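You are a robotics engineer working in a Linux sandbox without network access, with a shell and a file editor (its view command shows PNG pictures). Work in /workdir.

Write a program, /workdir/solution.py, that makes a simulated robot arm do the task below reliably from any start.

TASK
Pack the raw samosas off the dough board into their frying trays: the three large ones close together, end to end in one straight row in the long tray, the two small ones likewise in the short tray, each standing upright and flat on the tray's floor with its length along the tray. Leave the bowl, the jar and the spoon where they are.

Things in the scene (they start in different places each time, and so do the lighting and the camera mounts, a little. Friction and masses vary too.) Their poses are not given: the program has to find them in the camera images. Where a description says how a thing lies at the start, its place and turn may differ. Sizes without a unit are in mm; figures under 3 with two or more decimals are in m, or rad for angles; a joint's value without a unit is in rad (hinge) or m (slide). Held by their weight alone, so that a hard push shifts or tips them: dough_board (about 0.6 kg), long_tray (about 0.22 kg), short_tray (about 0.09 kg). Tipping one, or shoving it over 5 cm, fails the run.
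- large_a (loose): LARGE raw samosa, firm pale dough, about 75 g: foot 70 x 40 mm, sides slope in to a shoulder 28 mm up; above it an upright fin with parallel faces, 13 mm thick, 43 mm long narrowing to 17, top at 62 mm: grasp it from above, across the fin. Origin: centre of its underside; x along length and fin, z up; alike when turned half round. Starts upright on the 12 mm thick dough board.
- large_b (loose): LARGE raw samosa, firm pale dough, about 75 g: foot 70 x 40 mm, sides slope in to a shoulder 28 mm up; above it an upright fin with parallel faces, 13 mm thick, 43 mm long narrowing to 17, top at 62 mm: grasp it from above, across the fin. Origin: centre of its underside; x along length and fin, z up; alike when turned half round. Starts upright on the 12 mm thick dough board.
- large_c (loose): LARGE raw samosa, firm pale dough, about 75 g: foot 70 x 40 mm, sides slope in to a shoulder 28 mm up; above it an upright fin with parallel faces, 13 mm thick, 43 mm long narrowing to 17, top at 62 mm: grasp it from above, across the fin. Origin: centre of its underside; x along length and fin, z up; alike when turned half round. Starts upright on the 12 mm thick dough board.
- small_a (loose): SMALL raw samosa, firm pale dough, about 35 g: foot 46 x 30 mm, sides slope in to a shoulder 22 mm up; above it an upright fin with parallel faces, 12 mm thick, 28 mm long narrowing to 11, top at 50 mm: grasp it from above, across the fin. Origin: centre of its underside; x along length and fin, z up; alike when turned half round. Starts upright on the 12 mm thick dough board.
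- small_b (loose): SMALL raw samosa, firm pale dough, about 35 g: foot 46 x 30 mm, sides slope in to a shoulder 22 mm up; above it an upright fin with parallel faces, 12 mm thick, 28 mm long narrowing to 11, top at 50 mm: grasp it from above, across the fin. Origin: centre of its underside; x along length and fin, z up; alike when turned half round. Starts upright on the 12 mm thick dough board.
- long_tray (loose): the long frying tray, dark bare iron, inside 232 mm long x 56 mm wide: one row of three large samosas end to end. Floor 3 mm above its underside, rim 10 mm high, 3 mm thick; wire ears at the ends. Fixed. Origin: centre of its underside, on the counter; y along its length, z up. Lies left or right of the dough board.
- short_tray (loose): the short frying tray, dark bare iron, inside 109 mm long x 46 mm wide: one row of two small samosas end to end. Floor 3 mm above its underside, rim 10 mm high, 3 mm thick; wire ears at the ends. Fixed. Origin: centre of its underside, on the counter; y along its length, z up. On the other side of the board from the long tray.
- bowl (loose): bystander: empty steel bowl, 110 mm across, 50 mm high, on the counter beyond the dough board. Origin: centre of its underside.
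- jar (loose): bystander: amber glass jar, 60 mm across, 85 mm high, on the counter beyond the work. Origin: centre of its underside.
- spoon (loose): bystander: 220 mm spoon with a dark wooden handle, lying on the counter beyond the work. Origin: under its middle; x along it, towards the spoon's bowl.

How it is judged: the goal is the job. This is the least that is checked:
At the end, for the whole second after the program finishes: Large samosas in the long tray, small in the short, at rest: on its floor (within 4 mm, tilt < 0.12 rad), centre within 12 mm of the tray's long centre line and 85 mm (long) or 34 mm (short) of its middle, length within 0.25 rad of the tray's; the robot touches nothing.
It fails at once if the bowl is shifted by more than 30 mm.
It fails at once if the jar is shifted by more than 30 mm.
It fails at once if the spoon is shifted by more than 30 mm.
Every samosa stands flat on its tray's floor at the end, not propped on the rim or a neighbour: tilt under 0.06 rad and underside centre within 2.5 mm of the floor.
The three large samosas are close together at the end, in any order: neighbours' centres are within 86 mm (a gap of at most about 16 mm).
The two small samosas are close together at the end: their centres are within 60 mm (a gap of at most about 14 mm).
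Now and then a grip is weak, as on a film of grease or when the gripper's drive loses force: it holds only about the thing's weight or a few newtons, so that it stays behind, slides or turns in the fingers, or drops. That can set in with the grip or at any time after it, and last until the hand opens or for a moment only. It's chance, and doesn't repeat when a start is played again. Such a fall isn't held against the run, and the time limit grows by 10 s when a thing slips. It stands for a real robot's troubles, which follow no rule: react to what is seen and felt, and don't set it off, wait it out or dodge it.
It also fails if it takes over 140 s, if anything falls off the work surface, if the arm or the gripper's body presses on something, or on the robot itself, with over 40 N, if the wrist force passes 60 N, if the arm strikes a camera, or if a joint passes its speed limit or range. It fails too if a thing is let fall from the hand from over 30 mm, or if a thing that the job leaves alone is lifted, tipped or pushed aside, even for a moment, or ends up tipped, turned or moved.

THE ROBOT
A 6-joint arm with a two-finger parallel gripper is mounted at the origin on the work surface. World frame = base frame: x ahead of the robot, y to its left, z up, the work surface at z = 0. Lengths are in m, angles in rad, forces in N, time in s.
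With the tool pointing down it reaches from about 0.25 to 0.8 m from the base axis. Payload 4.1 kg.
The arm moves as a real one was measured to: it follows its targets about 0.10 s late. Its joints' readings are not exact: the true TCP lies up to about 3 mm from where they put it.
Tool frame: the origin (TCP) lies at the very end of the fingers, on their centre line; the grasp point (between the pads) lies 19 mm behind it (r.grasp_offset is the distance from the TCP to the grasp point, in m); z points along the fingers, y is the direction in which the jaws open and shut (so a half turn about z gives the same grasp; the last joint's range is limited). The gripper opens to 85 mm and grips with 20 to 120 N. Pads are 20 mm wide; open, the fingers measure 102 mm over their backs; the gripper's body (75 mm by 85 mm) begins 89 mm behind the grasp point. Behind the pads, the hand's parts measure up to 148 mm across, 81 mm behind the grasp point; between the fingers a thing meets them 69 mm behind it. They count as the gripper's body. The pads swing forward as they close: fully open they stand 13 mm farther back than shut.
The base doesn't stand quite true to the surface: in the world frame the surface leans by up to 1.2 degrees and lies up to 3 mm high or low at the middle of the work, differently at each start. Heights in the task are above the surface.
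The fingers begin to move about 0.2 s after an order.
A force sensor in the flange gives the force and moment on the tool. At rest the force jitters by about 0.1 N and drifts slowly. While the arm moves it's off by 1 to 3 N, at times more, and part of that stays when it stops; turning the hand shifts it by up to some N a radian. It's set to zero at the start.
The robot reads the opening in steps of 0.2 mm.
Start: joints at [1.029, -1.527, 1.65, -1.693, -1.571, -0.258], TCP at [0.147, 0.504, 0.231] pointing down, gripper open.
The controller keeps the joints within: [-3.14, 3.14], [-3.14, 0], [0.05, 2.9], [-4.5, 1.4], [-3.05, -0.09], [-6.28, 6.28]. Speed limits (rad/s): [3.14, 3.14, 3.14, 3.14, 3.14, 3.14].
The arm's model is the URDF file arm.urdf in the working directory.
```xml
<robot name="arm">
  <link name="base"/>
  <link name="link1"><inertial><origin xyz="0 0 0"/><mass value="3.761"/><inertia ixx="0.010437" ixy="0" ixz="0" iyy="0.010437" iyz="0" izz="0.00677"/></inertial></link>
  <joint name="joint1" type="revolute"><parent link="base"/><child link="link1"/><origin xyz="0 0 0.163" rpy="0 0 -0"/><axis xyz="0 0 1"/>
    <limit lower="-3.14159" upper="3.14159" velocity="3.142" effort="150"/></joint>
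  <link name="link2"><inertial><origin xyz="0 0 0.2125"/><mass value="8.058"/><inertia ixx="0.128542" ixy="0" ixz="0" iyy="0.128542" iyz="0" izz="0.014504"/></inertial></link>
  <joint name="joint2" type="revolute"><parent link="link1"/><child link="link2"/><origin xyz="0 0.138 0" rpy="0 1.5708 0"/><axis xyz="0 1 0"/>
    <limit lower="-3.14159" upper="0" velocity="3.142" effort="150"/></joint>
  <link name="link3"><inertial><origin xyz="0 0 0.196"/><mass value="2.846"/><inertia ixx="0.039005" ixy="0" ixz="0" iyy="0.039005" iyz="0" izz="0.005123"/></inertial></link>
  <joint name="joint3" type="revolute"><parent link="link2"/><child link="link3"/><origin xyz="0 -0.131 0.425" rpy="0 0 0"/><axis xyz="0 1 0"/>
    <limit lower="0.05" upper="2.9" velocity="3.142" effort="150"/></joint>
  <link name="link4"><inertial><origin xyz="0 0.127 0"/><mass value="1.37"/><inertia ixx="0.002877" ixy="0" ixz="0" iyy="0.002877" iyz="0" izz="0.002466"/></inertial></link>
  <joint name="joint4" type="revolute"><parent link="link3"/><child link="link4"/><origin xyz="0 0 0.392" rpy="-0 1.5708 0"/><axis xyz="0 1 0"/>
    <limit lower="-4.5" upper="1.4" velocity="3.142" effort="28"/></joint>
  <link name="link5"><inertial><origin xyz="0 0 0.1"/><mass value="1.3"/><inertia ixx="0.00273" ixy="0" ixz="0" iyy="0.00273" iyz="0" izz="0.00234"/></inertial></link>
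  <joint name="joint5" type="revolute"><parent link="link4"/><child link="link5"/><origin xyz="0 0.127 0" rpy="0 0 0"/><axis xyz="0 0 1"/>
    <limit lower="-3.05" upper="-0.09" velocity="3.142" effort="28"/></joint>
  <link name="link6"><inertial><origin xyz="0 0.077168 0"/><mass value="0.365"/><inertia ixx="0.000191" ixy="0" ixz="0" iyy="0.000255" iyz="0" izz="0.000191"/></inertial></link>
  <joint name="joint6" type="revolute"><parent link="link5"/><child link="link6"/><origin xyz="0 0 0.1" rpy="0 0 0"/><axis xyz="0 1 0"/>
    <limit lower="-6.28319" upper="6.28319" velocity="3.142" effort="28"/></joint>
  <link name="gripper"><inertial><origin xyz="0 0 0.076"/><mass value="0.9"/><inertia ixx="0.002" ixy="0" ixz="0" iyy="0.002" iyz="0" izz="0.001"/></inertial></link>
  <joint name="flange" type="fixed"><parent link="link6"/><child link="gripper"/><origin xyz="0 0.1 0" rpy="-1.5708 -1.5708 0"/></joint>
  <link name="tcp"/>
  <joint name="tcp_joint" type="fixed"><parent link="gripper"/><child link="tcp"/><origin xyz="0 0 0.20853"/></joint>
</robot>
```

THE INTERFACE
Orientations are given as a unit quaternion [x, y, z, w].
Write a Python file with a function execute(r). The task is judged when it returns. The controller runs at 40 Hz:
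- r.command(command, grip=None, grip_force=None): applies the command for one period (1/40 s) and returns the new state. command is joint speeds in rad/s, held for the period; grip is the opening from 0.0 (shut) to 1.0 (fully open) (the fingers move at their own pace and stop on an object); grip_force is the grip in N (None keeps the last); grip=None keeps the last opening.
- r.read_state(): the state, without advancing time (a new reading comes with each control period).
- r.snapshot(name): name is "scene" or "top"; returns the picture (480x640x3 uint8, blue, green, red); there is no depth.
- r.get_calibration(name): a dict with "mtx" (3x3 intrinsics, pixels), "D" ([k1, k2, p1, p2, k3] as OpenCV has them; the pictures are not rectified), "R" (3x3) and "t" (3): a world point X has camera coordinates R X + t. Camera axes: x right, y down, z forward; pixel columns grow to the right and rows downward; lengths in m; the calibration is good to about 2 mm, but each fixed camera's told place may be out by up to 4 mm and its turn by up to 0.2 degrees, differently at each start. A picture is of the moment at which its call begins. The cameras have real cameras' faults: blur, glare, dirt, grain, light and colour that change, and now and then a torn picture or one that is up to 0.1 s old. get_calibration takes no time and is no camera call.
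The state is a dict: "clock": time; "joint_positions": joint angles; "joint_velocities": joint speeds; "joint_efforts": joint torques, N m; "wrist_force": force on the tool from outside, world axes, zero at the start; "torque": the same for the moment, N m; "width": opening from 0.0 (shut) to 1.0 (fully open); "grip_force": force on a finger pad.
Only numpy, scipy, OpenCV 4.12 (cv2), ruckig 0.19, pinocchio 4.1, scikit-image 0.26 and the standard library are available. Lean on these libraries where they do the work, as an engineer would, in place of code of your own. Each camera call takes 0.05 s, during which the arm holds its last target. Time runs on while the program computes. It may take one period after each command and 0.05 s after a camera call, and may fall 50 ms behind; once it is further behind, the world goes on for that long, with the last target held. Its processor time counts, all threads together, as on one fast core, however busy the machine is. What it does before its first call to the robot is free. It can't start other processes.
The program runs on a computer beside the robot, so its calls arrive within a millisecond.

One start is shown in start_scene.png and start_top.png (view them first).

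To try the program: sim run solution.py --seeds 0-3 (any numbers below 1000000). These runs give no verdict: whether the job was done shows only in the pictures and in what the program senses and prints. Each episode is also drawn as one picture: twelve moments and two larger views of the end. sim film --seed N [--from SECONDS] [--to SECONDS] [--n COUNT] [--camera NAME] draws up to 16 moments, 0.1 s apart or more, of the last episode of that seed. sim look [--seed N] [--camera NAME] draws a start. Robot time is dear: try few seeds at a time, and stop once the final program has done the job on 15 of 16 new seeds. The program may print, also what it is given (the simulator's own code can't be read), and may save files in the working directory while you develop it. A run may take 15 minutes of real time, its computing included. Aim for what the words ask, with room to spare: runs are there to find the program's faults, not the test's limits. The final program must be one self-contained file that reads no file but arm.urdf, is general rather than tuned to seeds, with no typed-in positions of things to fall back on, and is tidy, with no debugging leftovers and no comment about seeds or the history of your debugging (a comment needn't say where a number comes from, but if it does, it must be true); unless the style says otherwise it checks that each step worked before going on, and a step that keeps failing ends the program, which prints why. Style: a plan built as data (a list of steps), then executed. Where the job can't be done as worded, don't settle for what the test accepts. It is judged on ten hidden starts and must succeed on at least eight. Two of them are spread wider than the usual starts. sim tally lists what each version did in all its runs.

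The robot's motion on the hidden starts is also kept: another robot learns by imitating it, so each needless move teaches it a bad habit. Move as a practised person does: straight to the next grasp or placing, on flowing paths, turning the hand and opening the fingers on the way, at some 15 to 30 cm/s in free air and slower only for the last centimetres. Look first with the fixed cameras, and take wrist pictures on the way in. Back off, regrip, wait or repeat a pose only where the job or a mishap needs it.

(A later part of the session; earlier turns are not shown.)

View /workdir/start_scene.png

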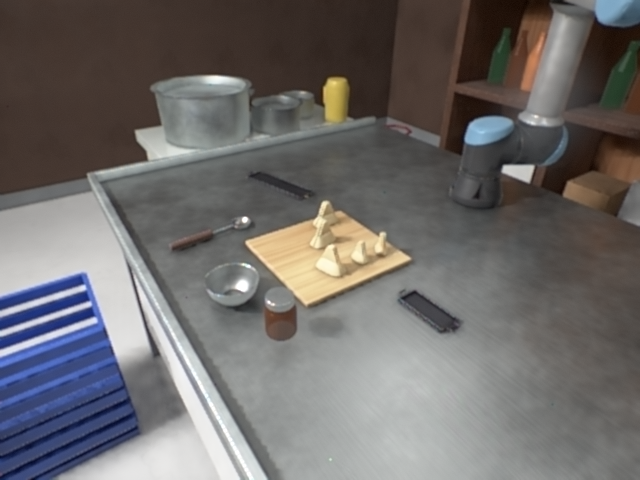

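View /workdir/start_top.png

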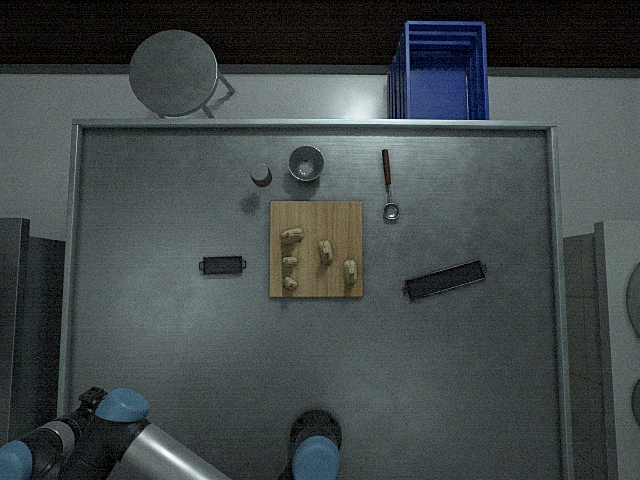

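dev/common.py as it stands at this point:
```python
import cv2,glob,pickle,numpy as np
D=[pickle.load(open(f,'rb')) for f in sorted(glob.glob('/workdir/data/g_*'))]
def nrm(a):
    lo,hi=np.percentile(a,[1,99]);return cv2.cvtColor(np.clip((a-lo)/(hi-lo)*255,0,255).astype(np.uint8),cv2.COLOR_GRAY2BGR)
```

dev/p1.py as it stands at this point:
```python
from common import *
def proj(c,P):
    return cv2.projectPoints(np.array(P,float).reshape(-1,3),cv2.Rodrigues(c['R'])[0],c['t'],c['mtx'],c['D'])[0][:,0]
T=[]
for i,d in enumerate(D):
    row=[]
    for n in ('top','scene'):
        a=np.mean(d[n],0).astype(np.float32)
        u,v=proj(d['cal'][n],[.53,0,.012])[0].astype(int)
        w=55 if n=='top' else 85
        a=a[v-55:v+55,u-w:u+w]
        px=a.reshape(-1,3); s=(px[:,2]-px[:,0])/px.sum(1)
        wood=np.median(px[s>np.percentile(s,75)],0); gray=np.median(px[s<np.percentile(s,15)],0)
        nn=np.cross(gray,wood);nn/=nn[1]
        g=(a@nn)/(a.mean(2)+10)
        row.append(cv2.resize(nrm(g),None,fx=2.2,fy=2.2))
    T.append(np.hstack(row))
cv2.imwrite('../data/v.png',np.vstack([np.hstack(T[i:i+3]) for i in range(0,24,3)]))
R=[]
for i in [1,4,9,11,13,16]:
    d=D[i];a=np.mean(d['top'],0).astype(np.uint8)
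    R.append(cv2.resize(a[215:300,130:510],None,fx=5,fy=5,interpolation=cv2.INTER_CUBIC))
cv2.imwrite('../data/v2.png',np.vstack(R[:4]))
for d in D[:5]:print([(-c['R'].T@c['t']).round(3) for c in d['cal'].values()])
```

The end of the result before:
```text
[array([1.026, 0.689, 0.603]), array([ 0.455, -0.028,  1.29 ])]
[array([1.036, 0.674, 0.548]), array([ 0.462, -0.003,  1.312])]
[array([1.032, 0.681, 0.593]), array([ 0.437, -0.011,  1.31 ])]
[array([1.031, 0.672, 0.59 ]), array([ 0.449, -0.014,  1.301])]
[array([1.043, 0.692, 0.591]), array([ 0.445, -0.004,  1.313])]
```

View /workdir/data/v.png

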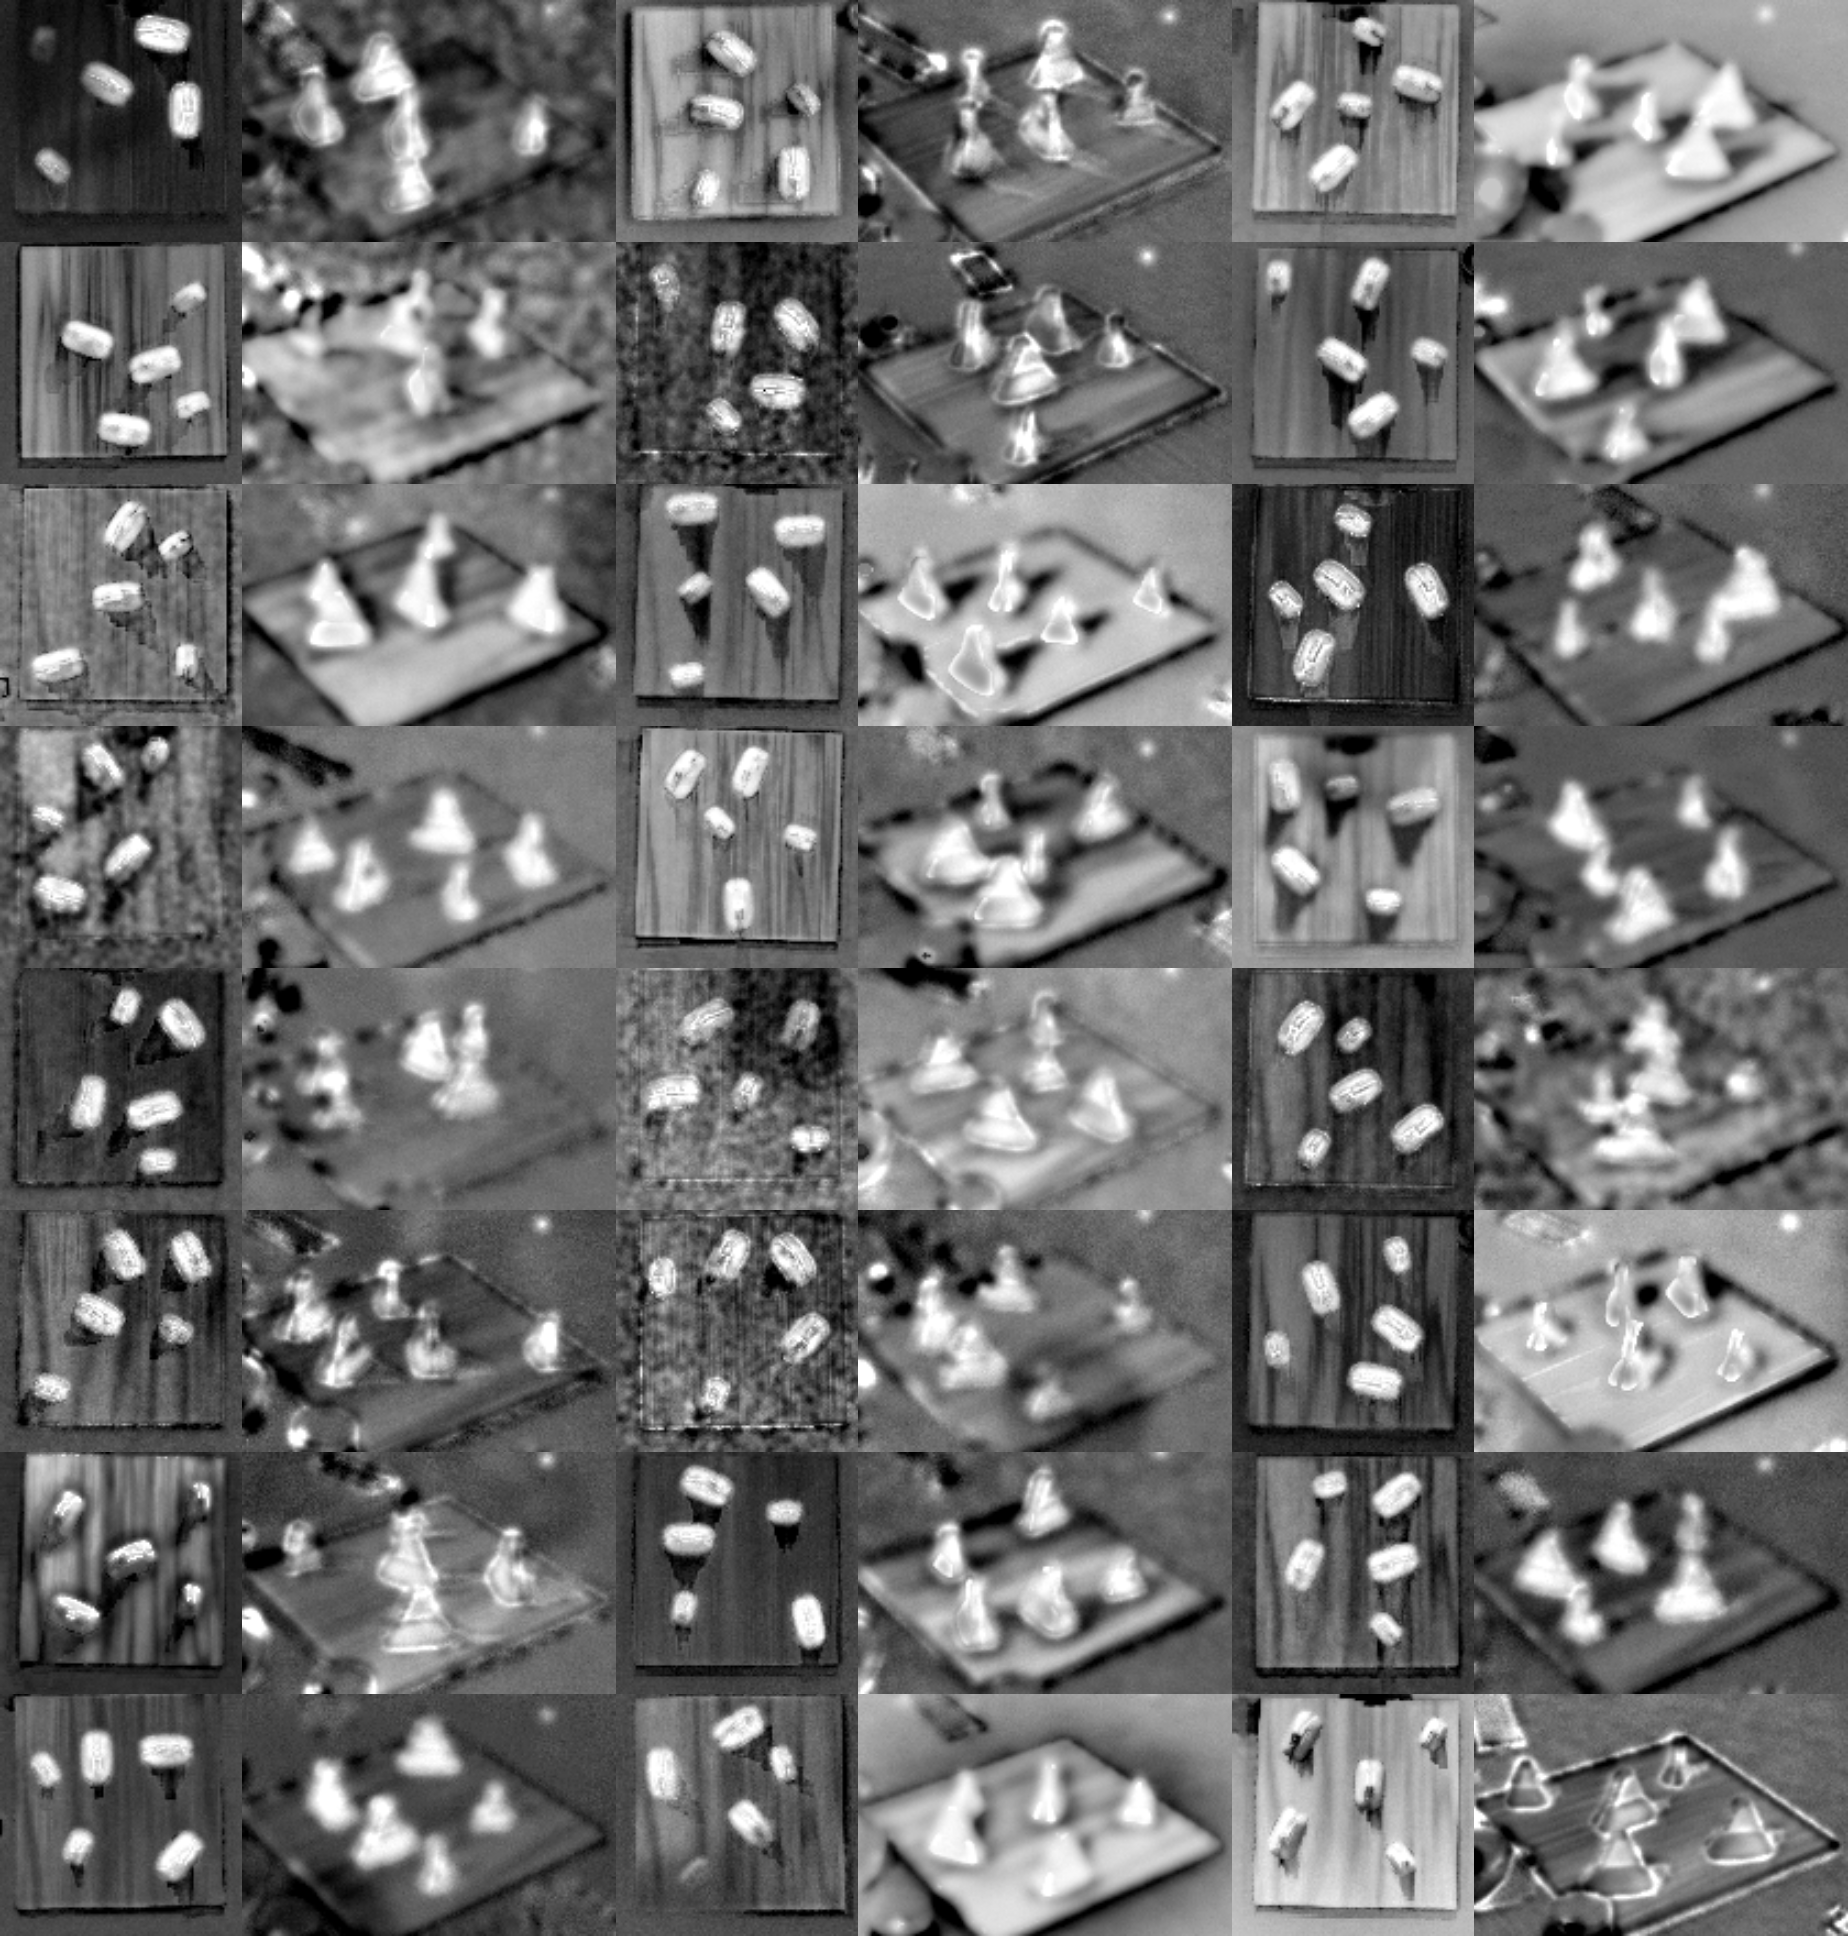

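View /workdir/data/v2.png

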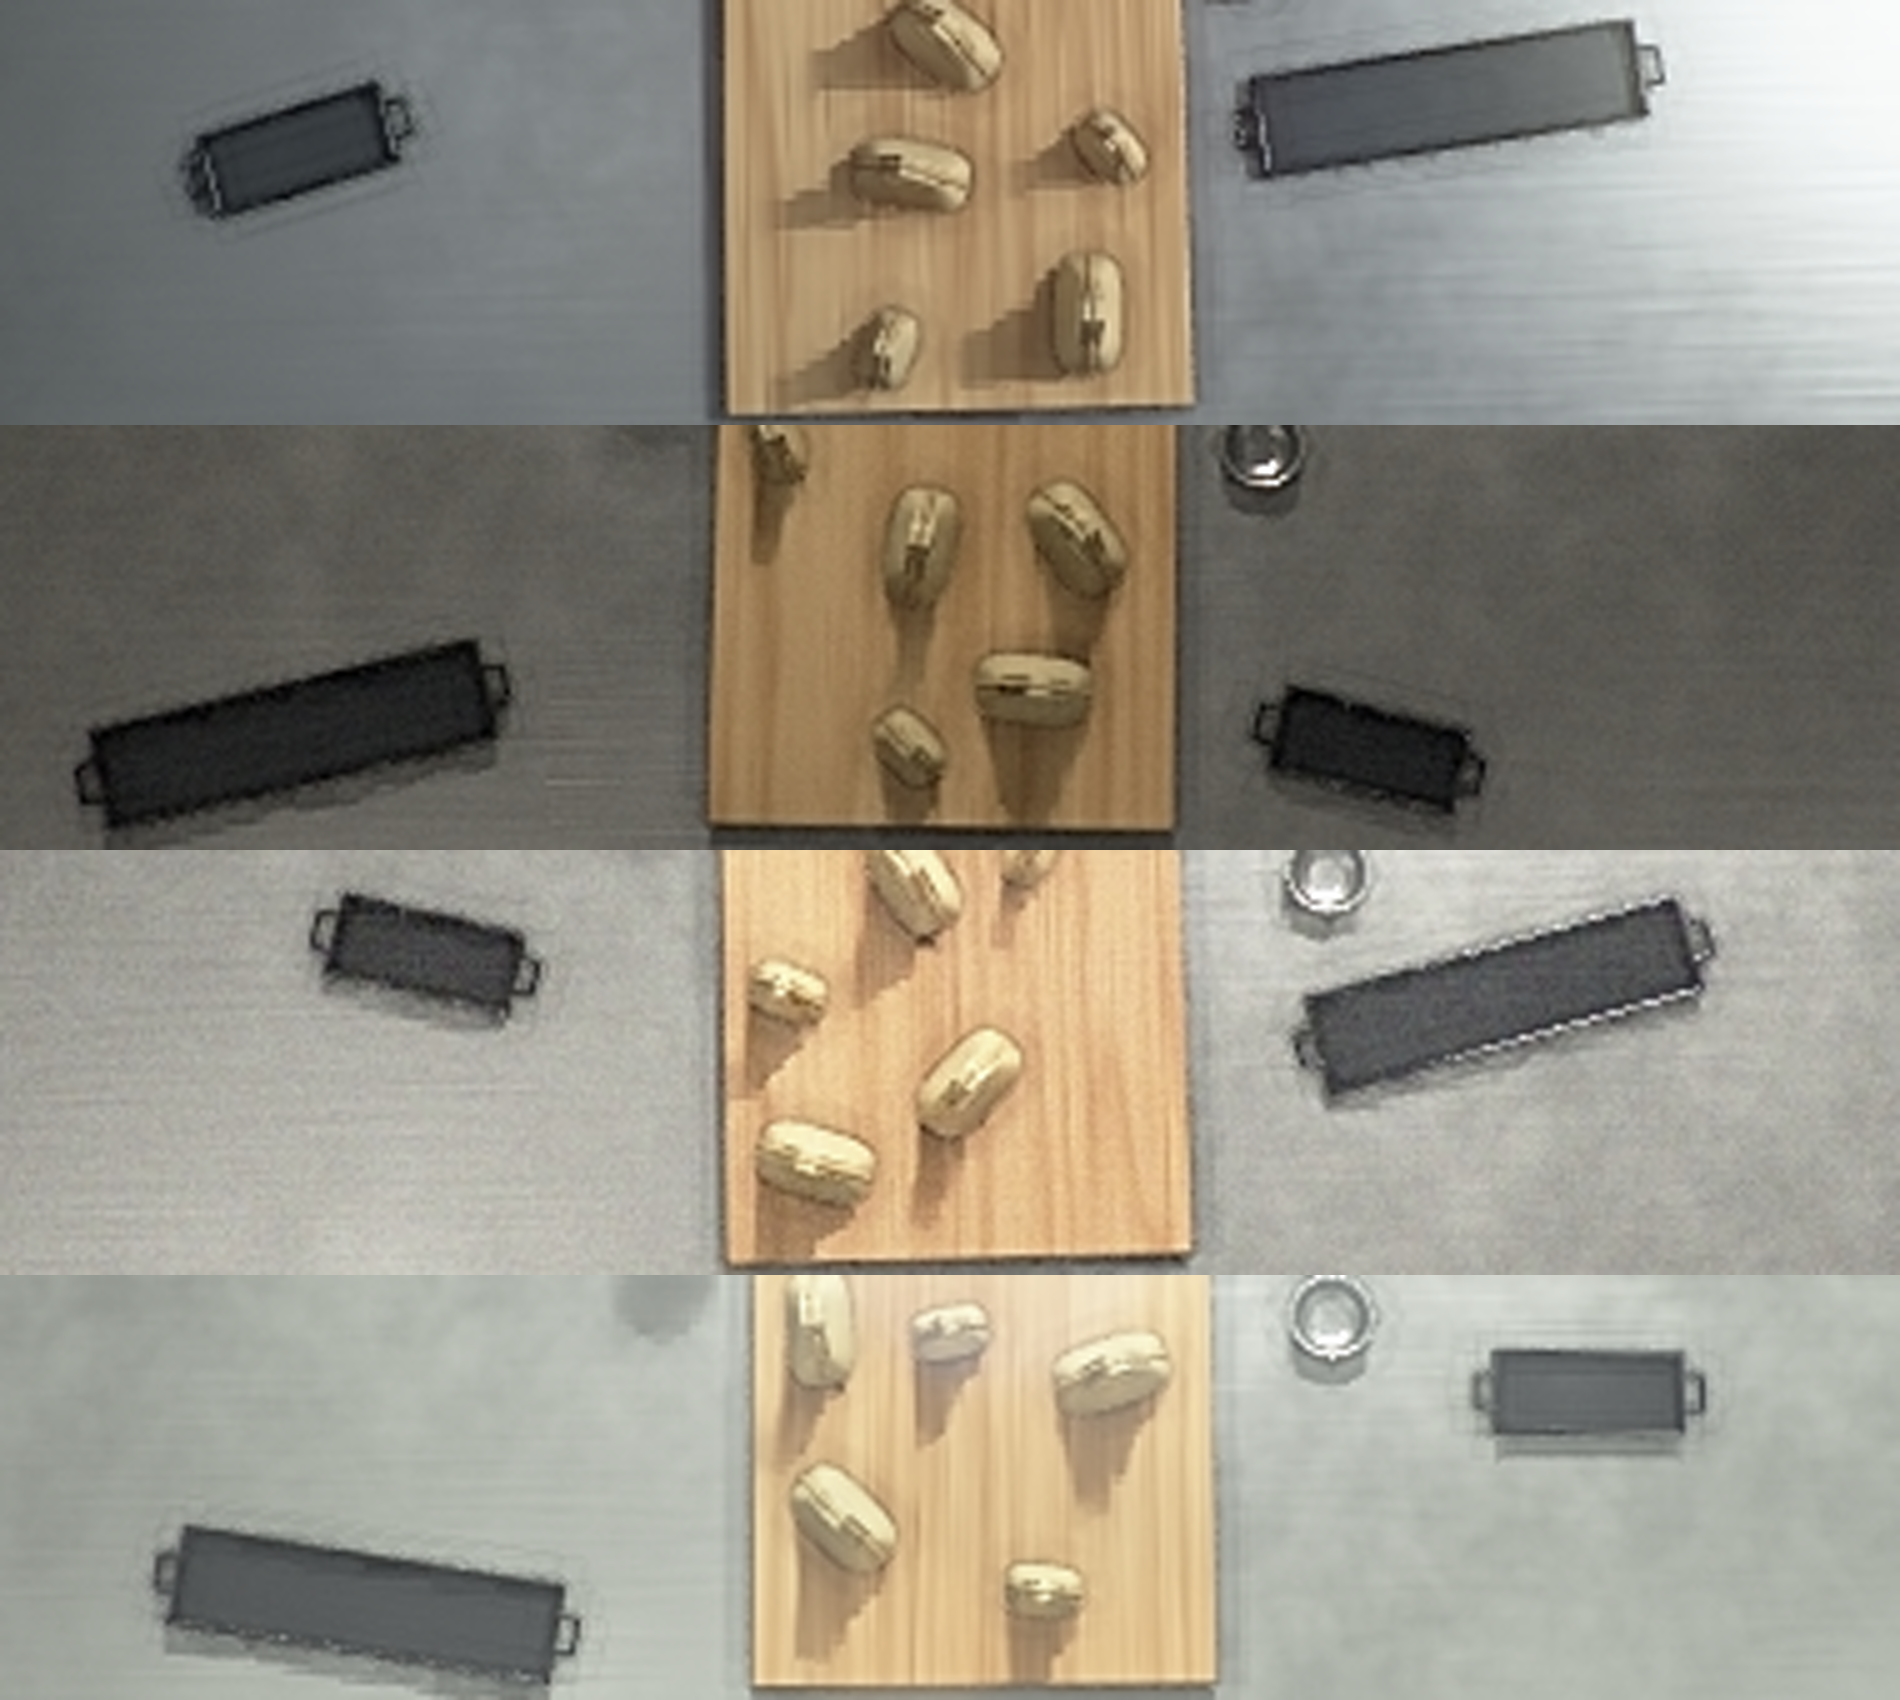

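```bash
cd /workdir/dev; cat > vision.py <<'E'
import itertools
from dataclasses import dataclass, replace

import cv2
import numpy as np
from scipy.optimize import least_squares
from scipy.spatial.transform import Rotation

cv2.setNumThreads(1)

MM = 1e-3
UP = np.array([0.0, 0.0, 1.0])
BOARD_THICKNESS = 12 * MM
TRAY_FLOOR, TRAY_RIM, TRAY_WALL = 3 * MM, 10 * MM, 3 * MM
WORK_AREA = ((0.25, 0.80), (-0.65, 0.65))  # x and y ranges that are searched for things


# ---------------------------------------------------------------- shapes

def turn(yaw):
    c, s = np.cos(yaw), np.sin(yaw)
    return np.array([[c, -s, 0.0], [s, c, 0.0], [0.0, 0.0, 1.0]])


def heading(yaw):
    return np.array([np.cos(yaw), np.sin(yaw)])


def half_turns(angle):
    """The angle brought into +-pi/2 by half turns."""
    return (angle + np.pi / 2) % np.pi - np.pi / 2


def outline(length, width, z, radius=0.0):
    """Anticlockwise corners of a level rectangle, rounded if a radius is given."""
    arc = np.linspace(0, np.pi / 2, 3) if radius else [0.0]
    return np.array([[sx * (length / 2 - radius) + radius * np.cos(a + k * np.pi / 2),
                      sy * (width / 2 - radius) + radius * np.sin(a + k * np.pi / 2), z]
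                     for k, (sx, sy) in enumerate([(1, 1), (-1, 1), (-1, -1), (1, -1)]) for a in arc])


class Shape:
    """A mesh of convex pieces, each lofted between a lower and an upper outline."""

    def __init__(self, *pieces):
        self.points = np.vstack([ring for piece in pieces for ring in piece])
        self.faces, self.pieces, first = [], [], 0
        for lower, _ in pieces:
            n = len(lower)
            low, high = first + np.arange(n), first + n + np.arange(n)
            self.faces += [np.array([low[i - 1], low[i], high[i], high[i - 1]]) for i in range(n)]
            self.faces += [high, low[::-1]]
            self.pieces.append(slice(first, first + 2 * n))
            first += 2 * n
        polygons = [self.points[face] for face in self.faces]
        self.centres = np.array([p.mean(0) for p in polygons])
        normals = np.array([np.cross(p, np.roll(p, -1, 0)).sum(0) for p in polygons])
        self.normals = normals / np.linalg.norm(normals, axis=1, keepdims=True)


class Kind:
    """One size of samosa and its tray; the sizes are given in mm."""

    def __init__(self, name, count, foot, shoulder, fin, top, tray):
        self.name, self.count = name, count
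        self.length, self.width = np.array(foot) * MM
        self.shoulder, self.top = shoulder * MM, top * MM
        self.fin_length, self.fin_tip, self.fin_thickness = np.array(fin) * MM
        self.tray_length, self.tray_width = np.array(tray) * MM
        self.shape = Shape(
            (outline(self.length, self.width, 0.0, 0.35 * self.width),
             outline(self.fin_length, self.fin_thickness + 2 * MM, self.shoulder, 4 * MM)),
            (outline(self.fin_length, self.fin_thickness, self.shoulder),
             outline(self.fin_tip, self.fin_thickness, self.top)))


LARGE = Kind("large", 3, foot=(70, 40), shoulder=28, fin=(43, 17, 13), top=62, tray=(232, 56))
SMALL = Kind("small", 2, foot=(46, 30), shoulder=22, fin=(28, 11, 12), top=50, tray=(109, 46))
KINDS = (LARGE, SMALL)


# ---------------------------------------------------------------- cameras and model fitting

class Camera:
    def __init__(self, mtx, D, R, t):
        self.mtx, self.D, self.R, self.t = (np.asarray(a, float) for a in (mtx, D, R, t))
        self.centre = -self.R.T @ self.t

    def moved(self, shift, rotation):
        R = self.R @ cv2.Rodrigues(np.asarray(rotation))[0]
        return Camera(self.mtx, self.D, R, -R @ (self.centre + shift))

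    def project(self, points):
        """Pixels of world points of any array shape (cv2.projectPoints is too slow for the fits)."""
        p = points @ self.R.T + self.t
        x, y = p[..., 0] / p[..., 2], p[..., 1] / p[..., 2]
        k1, k2, p1, p2, k3 = self.D
        rr = x * x + y * y
        gain = 1 + rr * (k1 + rr * (k2 + rr * k3)) + 2 * (p1 * y + p2 * x)
        return np.stack([x * gain + p2 * rr, y * gain + p1 * rr], -1) * self.mtx.diagonal()[:2] + self.mtx[:2, 2]


class Canvas:
    """A window of a camera's picture into which models are drawn, finer than its pixels."""
    FINE = 4

    def __init__(self, camera, points, margin):
        uv = camera.project(points)
        self.camera = camera
        self.corner = np.clip(np.floor(uv.min(0) - margin), 0, [632, 472]).astype(int)
        self.size = np.clip(np.ceil(uv.max(0) + margin), self.corner + 8, [640, 480]).astype(int) - self.corner

    def crop(self, picture):
        (u, v), (w, h) = self.corner, self.size
        return picture[v:v + h, u:u + w]

    def _fine(self, points):
        uv = (self.camera.project(points) - self.corner + 0.5) * self.FINE - 0.5
        return np.round(np.clip(uv, -1e4, 1e4) * 16).astype(np.int32)

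    def _coarse(self, sheet):
        return cv2.resize(sheet, tuple(self.size), interpolation=cv2.INTER_AREA).astype(np.float32) / 255

    def cover(self, *hulls):
        """How much of each pixel the convex hulls of the point sets cover."""
        sheet = np.zeros(self.size[::-1] * self.FINE, np.uint8)
        for points in hulls:
            cv2.fillConvexPoly(sheet, cv2.convexHull(self._fine(points)), 255, shift=4)
        return self._coarse(sheet)

    def shade(self, shape, R, p):
        """Four layers: the cover, and the cover weighted by each part of the surface normal."""
        sheet = np.zeros((*self.size[::-1] * self.FINE, 4), np.uint8)
        uv, normals = self._fine(shape.points @ R.T + p), shape.normals @ R.T
        rays = self.camera.centre - p - shape.centres @ R.T
        facing, colours = (rays * normals).sum(1) > 0, (127.5 + 127 * normals).tolist()
        for i in np.argsort(-(rays ** 2).sum(1)):
            if facing[i]:
                cv2.fillConvexPoly(sheet, uv[shape.faces[i]], [255] + colours[i], shift=4)
        return self._coarse(sheet)


def blur(image, sigma):
    return cv2.GaussianBlur(image, (0, 0), sigma)


def grown(cover, pixels):
    disc = cv2.getStructuringElement(cv2.MORPH_ELLIPSE, (2 * pixels + 1,) * 2)
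    return cv2.dilate((cover > 0.3).astype(np.uint8), disc) > 0


class Patch:
    """Pixels to be explained as a mix of drawn layers. The colour of each layer is found by
    regression, so nothing depends on the lighting; draw(parameters) gives the layers."""

    def __init__(self, canvas, picture, mask, draw, backdrop=()):
        self.mask, self.draw = mask, draw
        self.pixels = blur(canvas.crop(picture), 0.5)[mask].astype(float)
        v, u = np.nonzero(mask)
        u, v = u / canvas.size[0] - 0.5, v / canvas.size[1] - 0.5
        self.backdrop = np.column_stack([np.ones(len(u)), u, v, u * u, u * v, v * v] + [b[mask] for b in backdrop])
        self.weights = np.ones(len(u))

    def layers(self, x):
        sharp = self.draw(x)
        return np.hstack([blur(sharp, 0.8)[self.mask], blur(sharp, 1.8)[self.mask]])

    def explain(self, layers):
        """Robust regression; gives the whitened residuals and colours, and the log of the misfit."""
        A = np.hstack([layers, self.backdrop])
        for _ in range(2):
            weighted = A.T * self.weights
            solver = np.linalg.inv(weighted @ A + 1e-3 * np.eye(A.shape[1])) @ weighted
            colours = solver @ self.pixels
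            residual = self.pixels - A @ colours
            spread = (residual.T * self.weights) @ residual / self.weights.sum() + 0.3 * np.eye(3)
            whiten = np.linalg.inv(np.linalg.cholesky(spread)).T
            self.weights = 1 / (1 + ((residual @ whiten) ** 2).sum(1) / 12)
        return residual @ whiten, colours[:layers.shape[1]] @ whiten, A, solver, np.linalg.slogdet(spread)[1]

    def misfit(self, x):
        self.weights[:] = 1
        return len(self.pixels) * self.explain(self.layers(x))[-1]

    def linearise(self, x, steps):
        layers = self.layers(x)
        residual, colours, A, solver, _ = self.explain(layers)
        root = np.sqrt(self.weights)[:, None]
        slopes = [(self.layers(x + step) - self.layers(x - step)) @ colours / 2 for step in np.diag(steps)]
        J = np.column_stack([((s - A @ (solver @ s)) * root).ravel() for s in slopes])
        return J.T @ J, J.T @ (residual * root).ravel()


def fit(patches, start, steps, rounds=6):
    """Gauss-Newton fit of the patches' shared parameters; gives them and their covariance."""
    x, steps = np.array(start, float), np.array(steps, float)
    for _ in range(rounds):
        terms = [patch.linearise(x, steps) for patch in patches]
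        H = sum(h for h, _ in terms) + 0.2 * np.eye(len(x))
        move = np.clip(np.linalg.solve(H, sum(g for _, g in terms)), -4, 4)
        x += move * steps
        if np.abs(move).max() < 0.12:
            break
    return x, 16 * np.linalg.inv(H) * np.outer(steps, steps)  # neighbouring pixels' errors are not independent


def placed(points, x):
    return points @ turn(x[2]).T + [x[0], x[1], 0.0]


def plan_view(camera, picture, z, cell):
    """The picture laid out on the level plane z over the work area; rows run along x."""
    (x0, x1), (y0, y1) = WORK_AREA
    grid = np.stack(np.meshgrid(np.arange(x0, x1, cell), np.arange(y0, y1, cell), [z], indexing="ij"), -1)[:, :, 0]
    return cv2.remap(picture, camera.project(grid).astype(np.float32), None, cv2.INTER_LINEAR,
                     borderMode=cv2.BORDER_REPLICATE), grid


# ---------------------------------------------------------------- board and trays

def board_corners(x, z=BOARD_THICKNESS):
    return placed(outline(x[3], x[4], z), x)


def spot_board(camera, picture):
    """Rough (x, y, yaw, length, width) of the board: the largest wood-coloured region."""
    view, grid = plan_view(camera, blur(picture, 1.0), BOARD_THICKNESS, 3 * MM)
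    warmth = (view[..., 2] - view[..., 0]) / (view.sum(2) + 30)
    warmth -= np.median(warmth)
    wood = (warmth > 0.4 * np.percentile(warmth, 96)).astype(np.uint8)
    wood = cv2.morphologyEx(wood, cv2.MORPH_OPEN, np.ones((11, 11), np.uint8))
    _, labels, stats, _ = cv2.connectedComponentsWithStats(wood)
    region = grid[labels == 1 + np.argmax(stats[1:, cv2.CC_STAT_AREA])][:, :2]
    centre, size, angle = cv2.minAreaRect(region.astype(np.float32))
    return np.array([*centre, np.radians(angle), *size])


def fit_board(camera, picture, x, free=5):
    """Refines the first `free` of the board's parameters on its edges in one picture."""
    for band in (7, 4):
        canvas = Canvas(camera, board_corners(x), band + 4)

        def draw(head):
            both = np.r_[head, x[free:]]
            top = board_corners(both)
            return np.dstack([canvas.cover(top), canvas.cover(np.vstack([top, board_corners(both, 0.0)]))])

        cover = canvas.cover(board_corners(x))
        patch = Patch(canvas, picture, grown(cover, band) & grown(1 - cover, band), draw)
        x = np.r_[fit([patch], x[:free], [1.5 * MM, 1.5 * MM, 0.01, 3 * MM, 3 * MM][:free], 4)[0], x[free:]]
    return x


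def spot_trays(camera, picture, board):
    """Rough (x, y, yaw) of each kind's tray: dark rectangles, one on either side of the board."""
    cell = 4 * MM
    view, grid = plan_view(camera, np.log(picture.mean(2) + 10), TRAY_RIM / 2, cell)
    beside = np.abs(grid[..., 1] - board[1]) > min(board[3:]) / 2
    best = {}
    for kind in KINDS:
        reach = int(kind.tray_length / 2 / cell) + 7
        offsets = np.moveaxis(np.mgrid[-reach:reach + 1, -reach:reach + 1], 0, -1) * cell
        for yaw in np.arange(0, np.pi, np.pi / 36):
            along, across = np.moveaxis(offsets @ turn(yaw)[:2, :2], -1, 0)
            a, b = np.abs(along) - kind.tray_length / 2, np.abs(across) - kind.tray_width / 2

            def mean(region):
                return cv2.filter2D(view, -1, (region / region.sum()).astype(np.float32))

            inside = np.maximum(mean((a < 0) & (b < 0) & (along > 0)), mean((a < 0) & (b < 0) & (along < 0)))
            sides, ends = (a < 0) & (b > 6 * MM) & (b < 16 * MM), (b < 0) & (a > 6 * MM) & (a < 20 * MM)
            around = [mean(sides & (across > 0)), mean(sides & (across < 0)), mean(ends)]
            score = np.min(around, 0) + 0.3 * np.mean(around, 0) - 1.3 * inside
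            for side in (1, -1):
                allowed = np.where(beside & (side * (grid[..., 1] - board[1]) > 0), score, -np.inf)
                i = np.unravel_index(np.argmax(allowed), allowed.shape)
                best[kind, side] = max(best.get((kind, side), (-np.inf,)), (allowed[i], *grid[i][:2], yaw))
    side = max((1, -1), key=lambda s: max(best[LARGE, s][0], 1e-3) * max(best[SMALL, -s][0], 1e-3))
    return {LARGE: np.array(best[LARGE, side][1:]), SMALL: np.array(best[SMALL, -side][1:])}


def tray_hull(kind, x):
    size = kind.tray_length + 2 * TRAY_WALL, kind.tray_width + 2 * TRAY_WALL
    return placed(np.vstack([outline(*size, 0.0), outline(*size, TRAY_RIM)]), x)


def fit_tray(camera, picture, kind, x):
    """Refines a tray's (x, y, yaw) on its outline in one picture."""
    for band in (6, 4):
        canvas = Canvas(camera, tray_hull(kind, x), band + 4)
        opening = outline(kind.tray_length, kind.tray_width, TRAY_RIM)

        def draw(x):
            return np.dstack([canvas.cover(tray_hull(kind, x)), canvas.cover(placed(opening, x))])

        patch = Patch(canvas, np.log(picture + 10) * 100, grown(draw(x)[..., 0], band), draw)
        x, cov = fit([patch], x, [1.5 * MM, 1.5 * MM, 0.02], 5)
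    return x
E
cat > t1.py <<'E'
from common import *
from vision import *
import time
T=[];out=[]
np.set_printoptions(precision=1,suppress=True,linewidth=200)
for i,d in enumerate(D):
    C={n:Camera(**d['cal'][n]) for n in('top','scene')};P={n:np.mean(d[n][:4],0).astype(np.float32) for n in C}
    t0=time.time();b0=spot_board(C['top'],P['top']);b=fit_board(C['top'],P['top'],b0);bs=fit_board(C['scene'],P['scene'],b)
    t1=time.time();tr=spot_trays(C['top'],P['top'],b);t2=time.time()
    tt={k:fit_tray(C['top'],P['top'],k,tr[k]) for k in KINDS};ts={k:fit_tray(C['scene'],P['scene'],k,tt[k]+np.r_[(bs-b)[:2],0]) for k in KINDS}
    print(i,b*1e3,(bs-b)*1e3,[(ts[k]-tt[k])*1e3 for k in KINDS],np.round([t1-t0,t2-t1,time.time()-t2],2).tolist())
    im=cv2.resize(P['top'][170:340,120:530].astype(np.uint8),None,fx=1.2,fy=1.2)
    for pts in [board_corners(b)]+[tray_hull(k,tt[k])[4:] for k in KINDS]:
        cv2.polylines(im,[np.int32(((C['top'].project(pts)-[120,170]+.5)*1.2-.5)*16)],True,(0,0,255),1,cv2.LINE_AA,4)
    T.append(im)
cv2.imwrite('../data/v.png',np.vstack([np.hstack(T[i:i+4]) for i in range(0,24,4)]))
E
OMP_NUM_THREADS=1 python t1.py
```

View /workdir/data/v.png

```text
0 [ 554.5    1.7 1566.6  278.1  288.3] [-11.5  -6.3   8.6  -0.3   4.2] [array([-9.9, -0.9,  7.7]), array([-15. , -21.6,  14.4])] [0.12, 0.8, 0.08]
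1 [547.3   6.7   0.3 286.8 277.9] [ 8.8  1.5  6.2  2.1 -0.1] [array([ 14.4, -27. ,   4.2]), array([ 7.8, -4.3, 14.9])] [0.12, 0.77, 0.11]
2 [ 550.9   -2.5 1570.6  277.9  288.1] [ 0.5  3.  -2.4 -9.7 -8.6] [array([ 5.4,  5.5, -2.2]), array([ 5.4, 12.9, 30.2])] [0.13, 0.79, 0.08]
3 [ 549.8    0.4 1567.   278.   287.5] [ 4.6  0.1 20.8 -1.2  5.2] [array([ 18.5, -27.2,   6.2]), array([ 0.1,  3.6, -0.7])] [0.11, 0.81, 0.11]
4 [ 556.3    0.5 1569.2  278.   288.4] [ 0.4 10.   6.2 -5.4  1.7] [array([-5.5,  2.4, 38.2]), array([ 1.5, 18. ,  8. ])] [0.12, 0.81, 0.09]
5 [547.9  -0.8  -4.  287.9 277.9] [ 2.  -2.6 19.8 10.1  5.9] [array([-2.7, -0.5, -5.7]), array([ 0.7, -1.6, -7.8])] [0.13, 0.82, 0.1]
6 [ 549.7   -1.6 1572.6  278.8  288. ] [3.5 1.7 9.8 5.3 9.4] [array([ 0.7, -2.5,  3.3]), array([  2.8,  -0. , -12.6])] [0.12, 0.83, 0.08]
7 [ 550.8   -1.1 1568.7  278.3  288.1] [4.9 3.8 1.1 5.6 6.8] [array([ 1.6,  1.9, -8.8]), array([4.7, 1.9, 5.2])] [0.13, 0.86, 0.06]
8 [549.2  -1.6  -0.1 288.2 278.2] [-1.   1.9 -8.9  2.4 -0.3] [array([-5.6, -2.4,  5.8]), array([ 2.7, 11.6, -6.9])] [0.11, 0.87, 0.09]
9 [555.2   1.4  -3.6 287.7 278.6] [ -3.3   4.1 -15.6   1.5   8.3] [array([-4.1,  9.3, -1.7]), array([ -4.2,   4.8, -11.7])] [0.11, 0.85, 0.08]
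10 [ 550.9   -0.5 1567.1  278.   288.5] [ 1.9  3.6 17.2  0.5  7.2] [array([-1. , -0.4, 11.8]), array([  2.5,   6.7, -21.1])] [0.11, 0.83, 0.08]
11 [ 544.2   -1.4 1572.8  277.6  286.7] [ 7.2  6.8  0.6  2.7 -5.9] [array([11.1,  5.9,  0.7]), array([  4.6,   3.6, -16. ])] [0.13, 0.81, 0.1]
12 [ 551.3    2.  1569.7  277.3  287.7] [  1.8   0.9 -25.2   6.3  -0.9] [array([ 8.4,  3.9, -8.9]), array([-1. , -4.6,  6. ])] [0.12, 0.82, 0.09]
13 [ 553.1    1.  1571.1  278.6  288.5] [-4.5  0.5 18.2  1.3  3.3] [array([-2.6,  5.4,  9.7]), array([-6.2, -2.9, -4.8])] [0.11, 0.81, 0.07]
14 [548.    2.7   2.5 288.4 278.1] [  8.6   4.  -12.7  -0.4   2.4] [array([ 8.1,  3.1, -1.4]), array([ 4.8,  4.5, -6.6])] [0.11, 0.81, 0.07]
15 [ 548.9    2.4 1571.5  276.9  286.8] [ 5.5  7.9  4.7 -6.4 -2.5] [array([11. , 27.4,  0.3]), array([ 1.2, -1.2, 25.7])] [0.1, 0.82, 0.08]
16 [548.9  -4.2  -2.2 288.1 277.9] [  1.9   4.5   0.8  -6.  -10.8] [array([ 3.9,  9.3, -4.3]), array([ 7.3,  9.3, -1.1])] [0.11, 0.82, 0.07]
17 [545.9   5.1   1.1 288.2 278.1] [ 9.9 -2.9  3.8  6.6  1. ] [array([ 5. , -7.4, 19.8]), array([13.4,  3.7,  5.8])] [0.12, 0.79, 0.1]
18 [ 551.     1.5 1570.2  277.8  288.2] [ 4.   5.2 -5.4  0.2 -1.3] [array([3.6, 4.1, 0.3]), array([ 7.5,  2.7, -1.3])] [0.12, 0.79, 0.08]
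19 [ 553.     4.  1573.8  277.1  286.8] [-0.3 -1.4  0.5  0.4  4.6] [array([-4.5, -2.4,  2.3]), array([ 0.8,  7.3, -8. ])] [0.13, 0.8, 0.08]
20 [ 550.2   -3.5 1571.   277.9  289.1] [  2.4   1.  -12.8   7.4   0.1] [array([  4.6,   4.9, -13.4]), array([ -5.2,  -5. , -11.5])] [0.1, 0.76, 0.08]
21 [ 554.3    5.  1568.9  278.7  288.6] [-5.1 -6.6 13.6  4.5  8. ] [array([-5.1, -6.2, -4.4]), array([-10.3, -11.2,  -6.2])] [0.1, 0.76, 0.06]
22 [549.9  -0.8  -6.3 286.3 277.2] [-2.2  5.4  4.7  1.4 -0.8] [array([-2.1,  6.1, -7.1]), array([ 1.8,  6.6, 22.4])] [0.1, 0.8, 0.05]
23 [ 550.7   -2.8 1569.3  278.6  288.7] [-4.5  5.  -4.8  7.9  0.1] [array([-7.6, -1.3,  1. ]), array([ 0.5,  5.6, -2.7])] [0.11, 0.81, 0.06]
```

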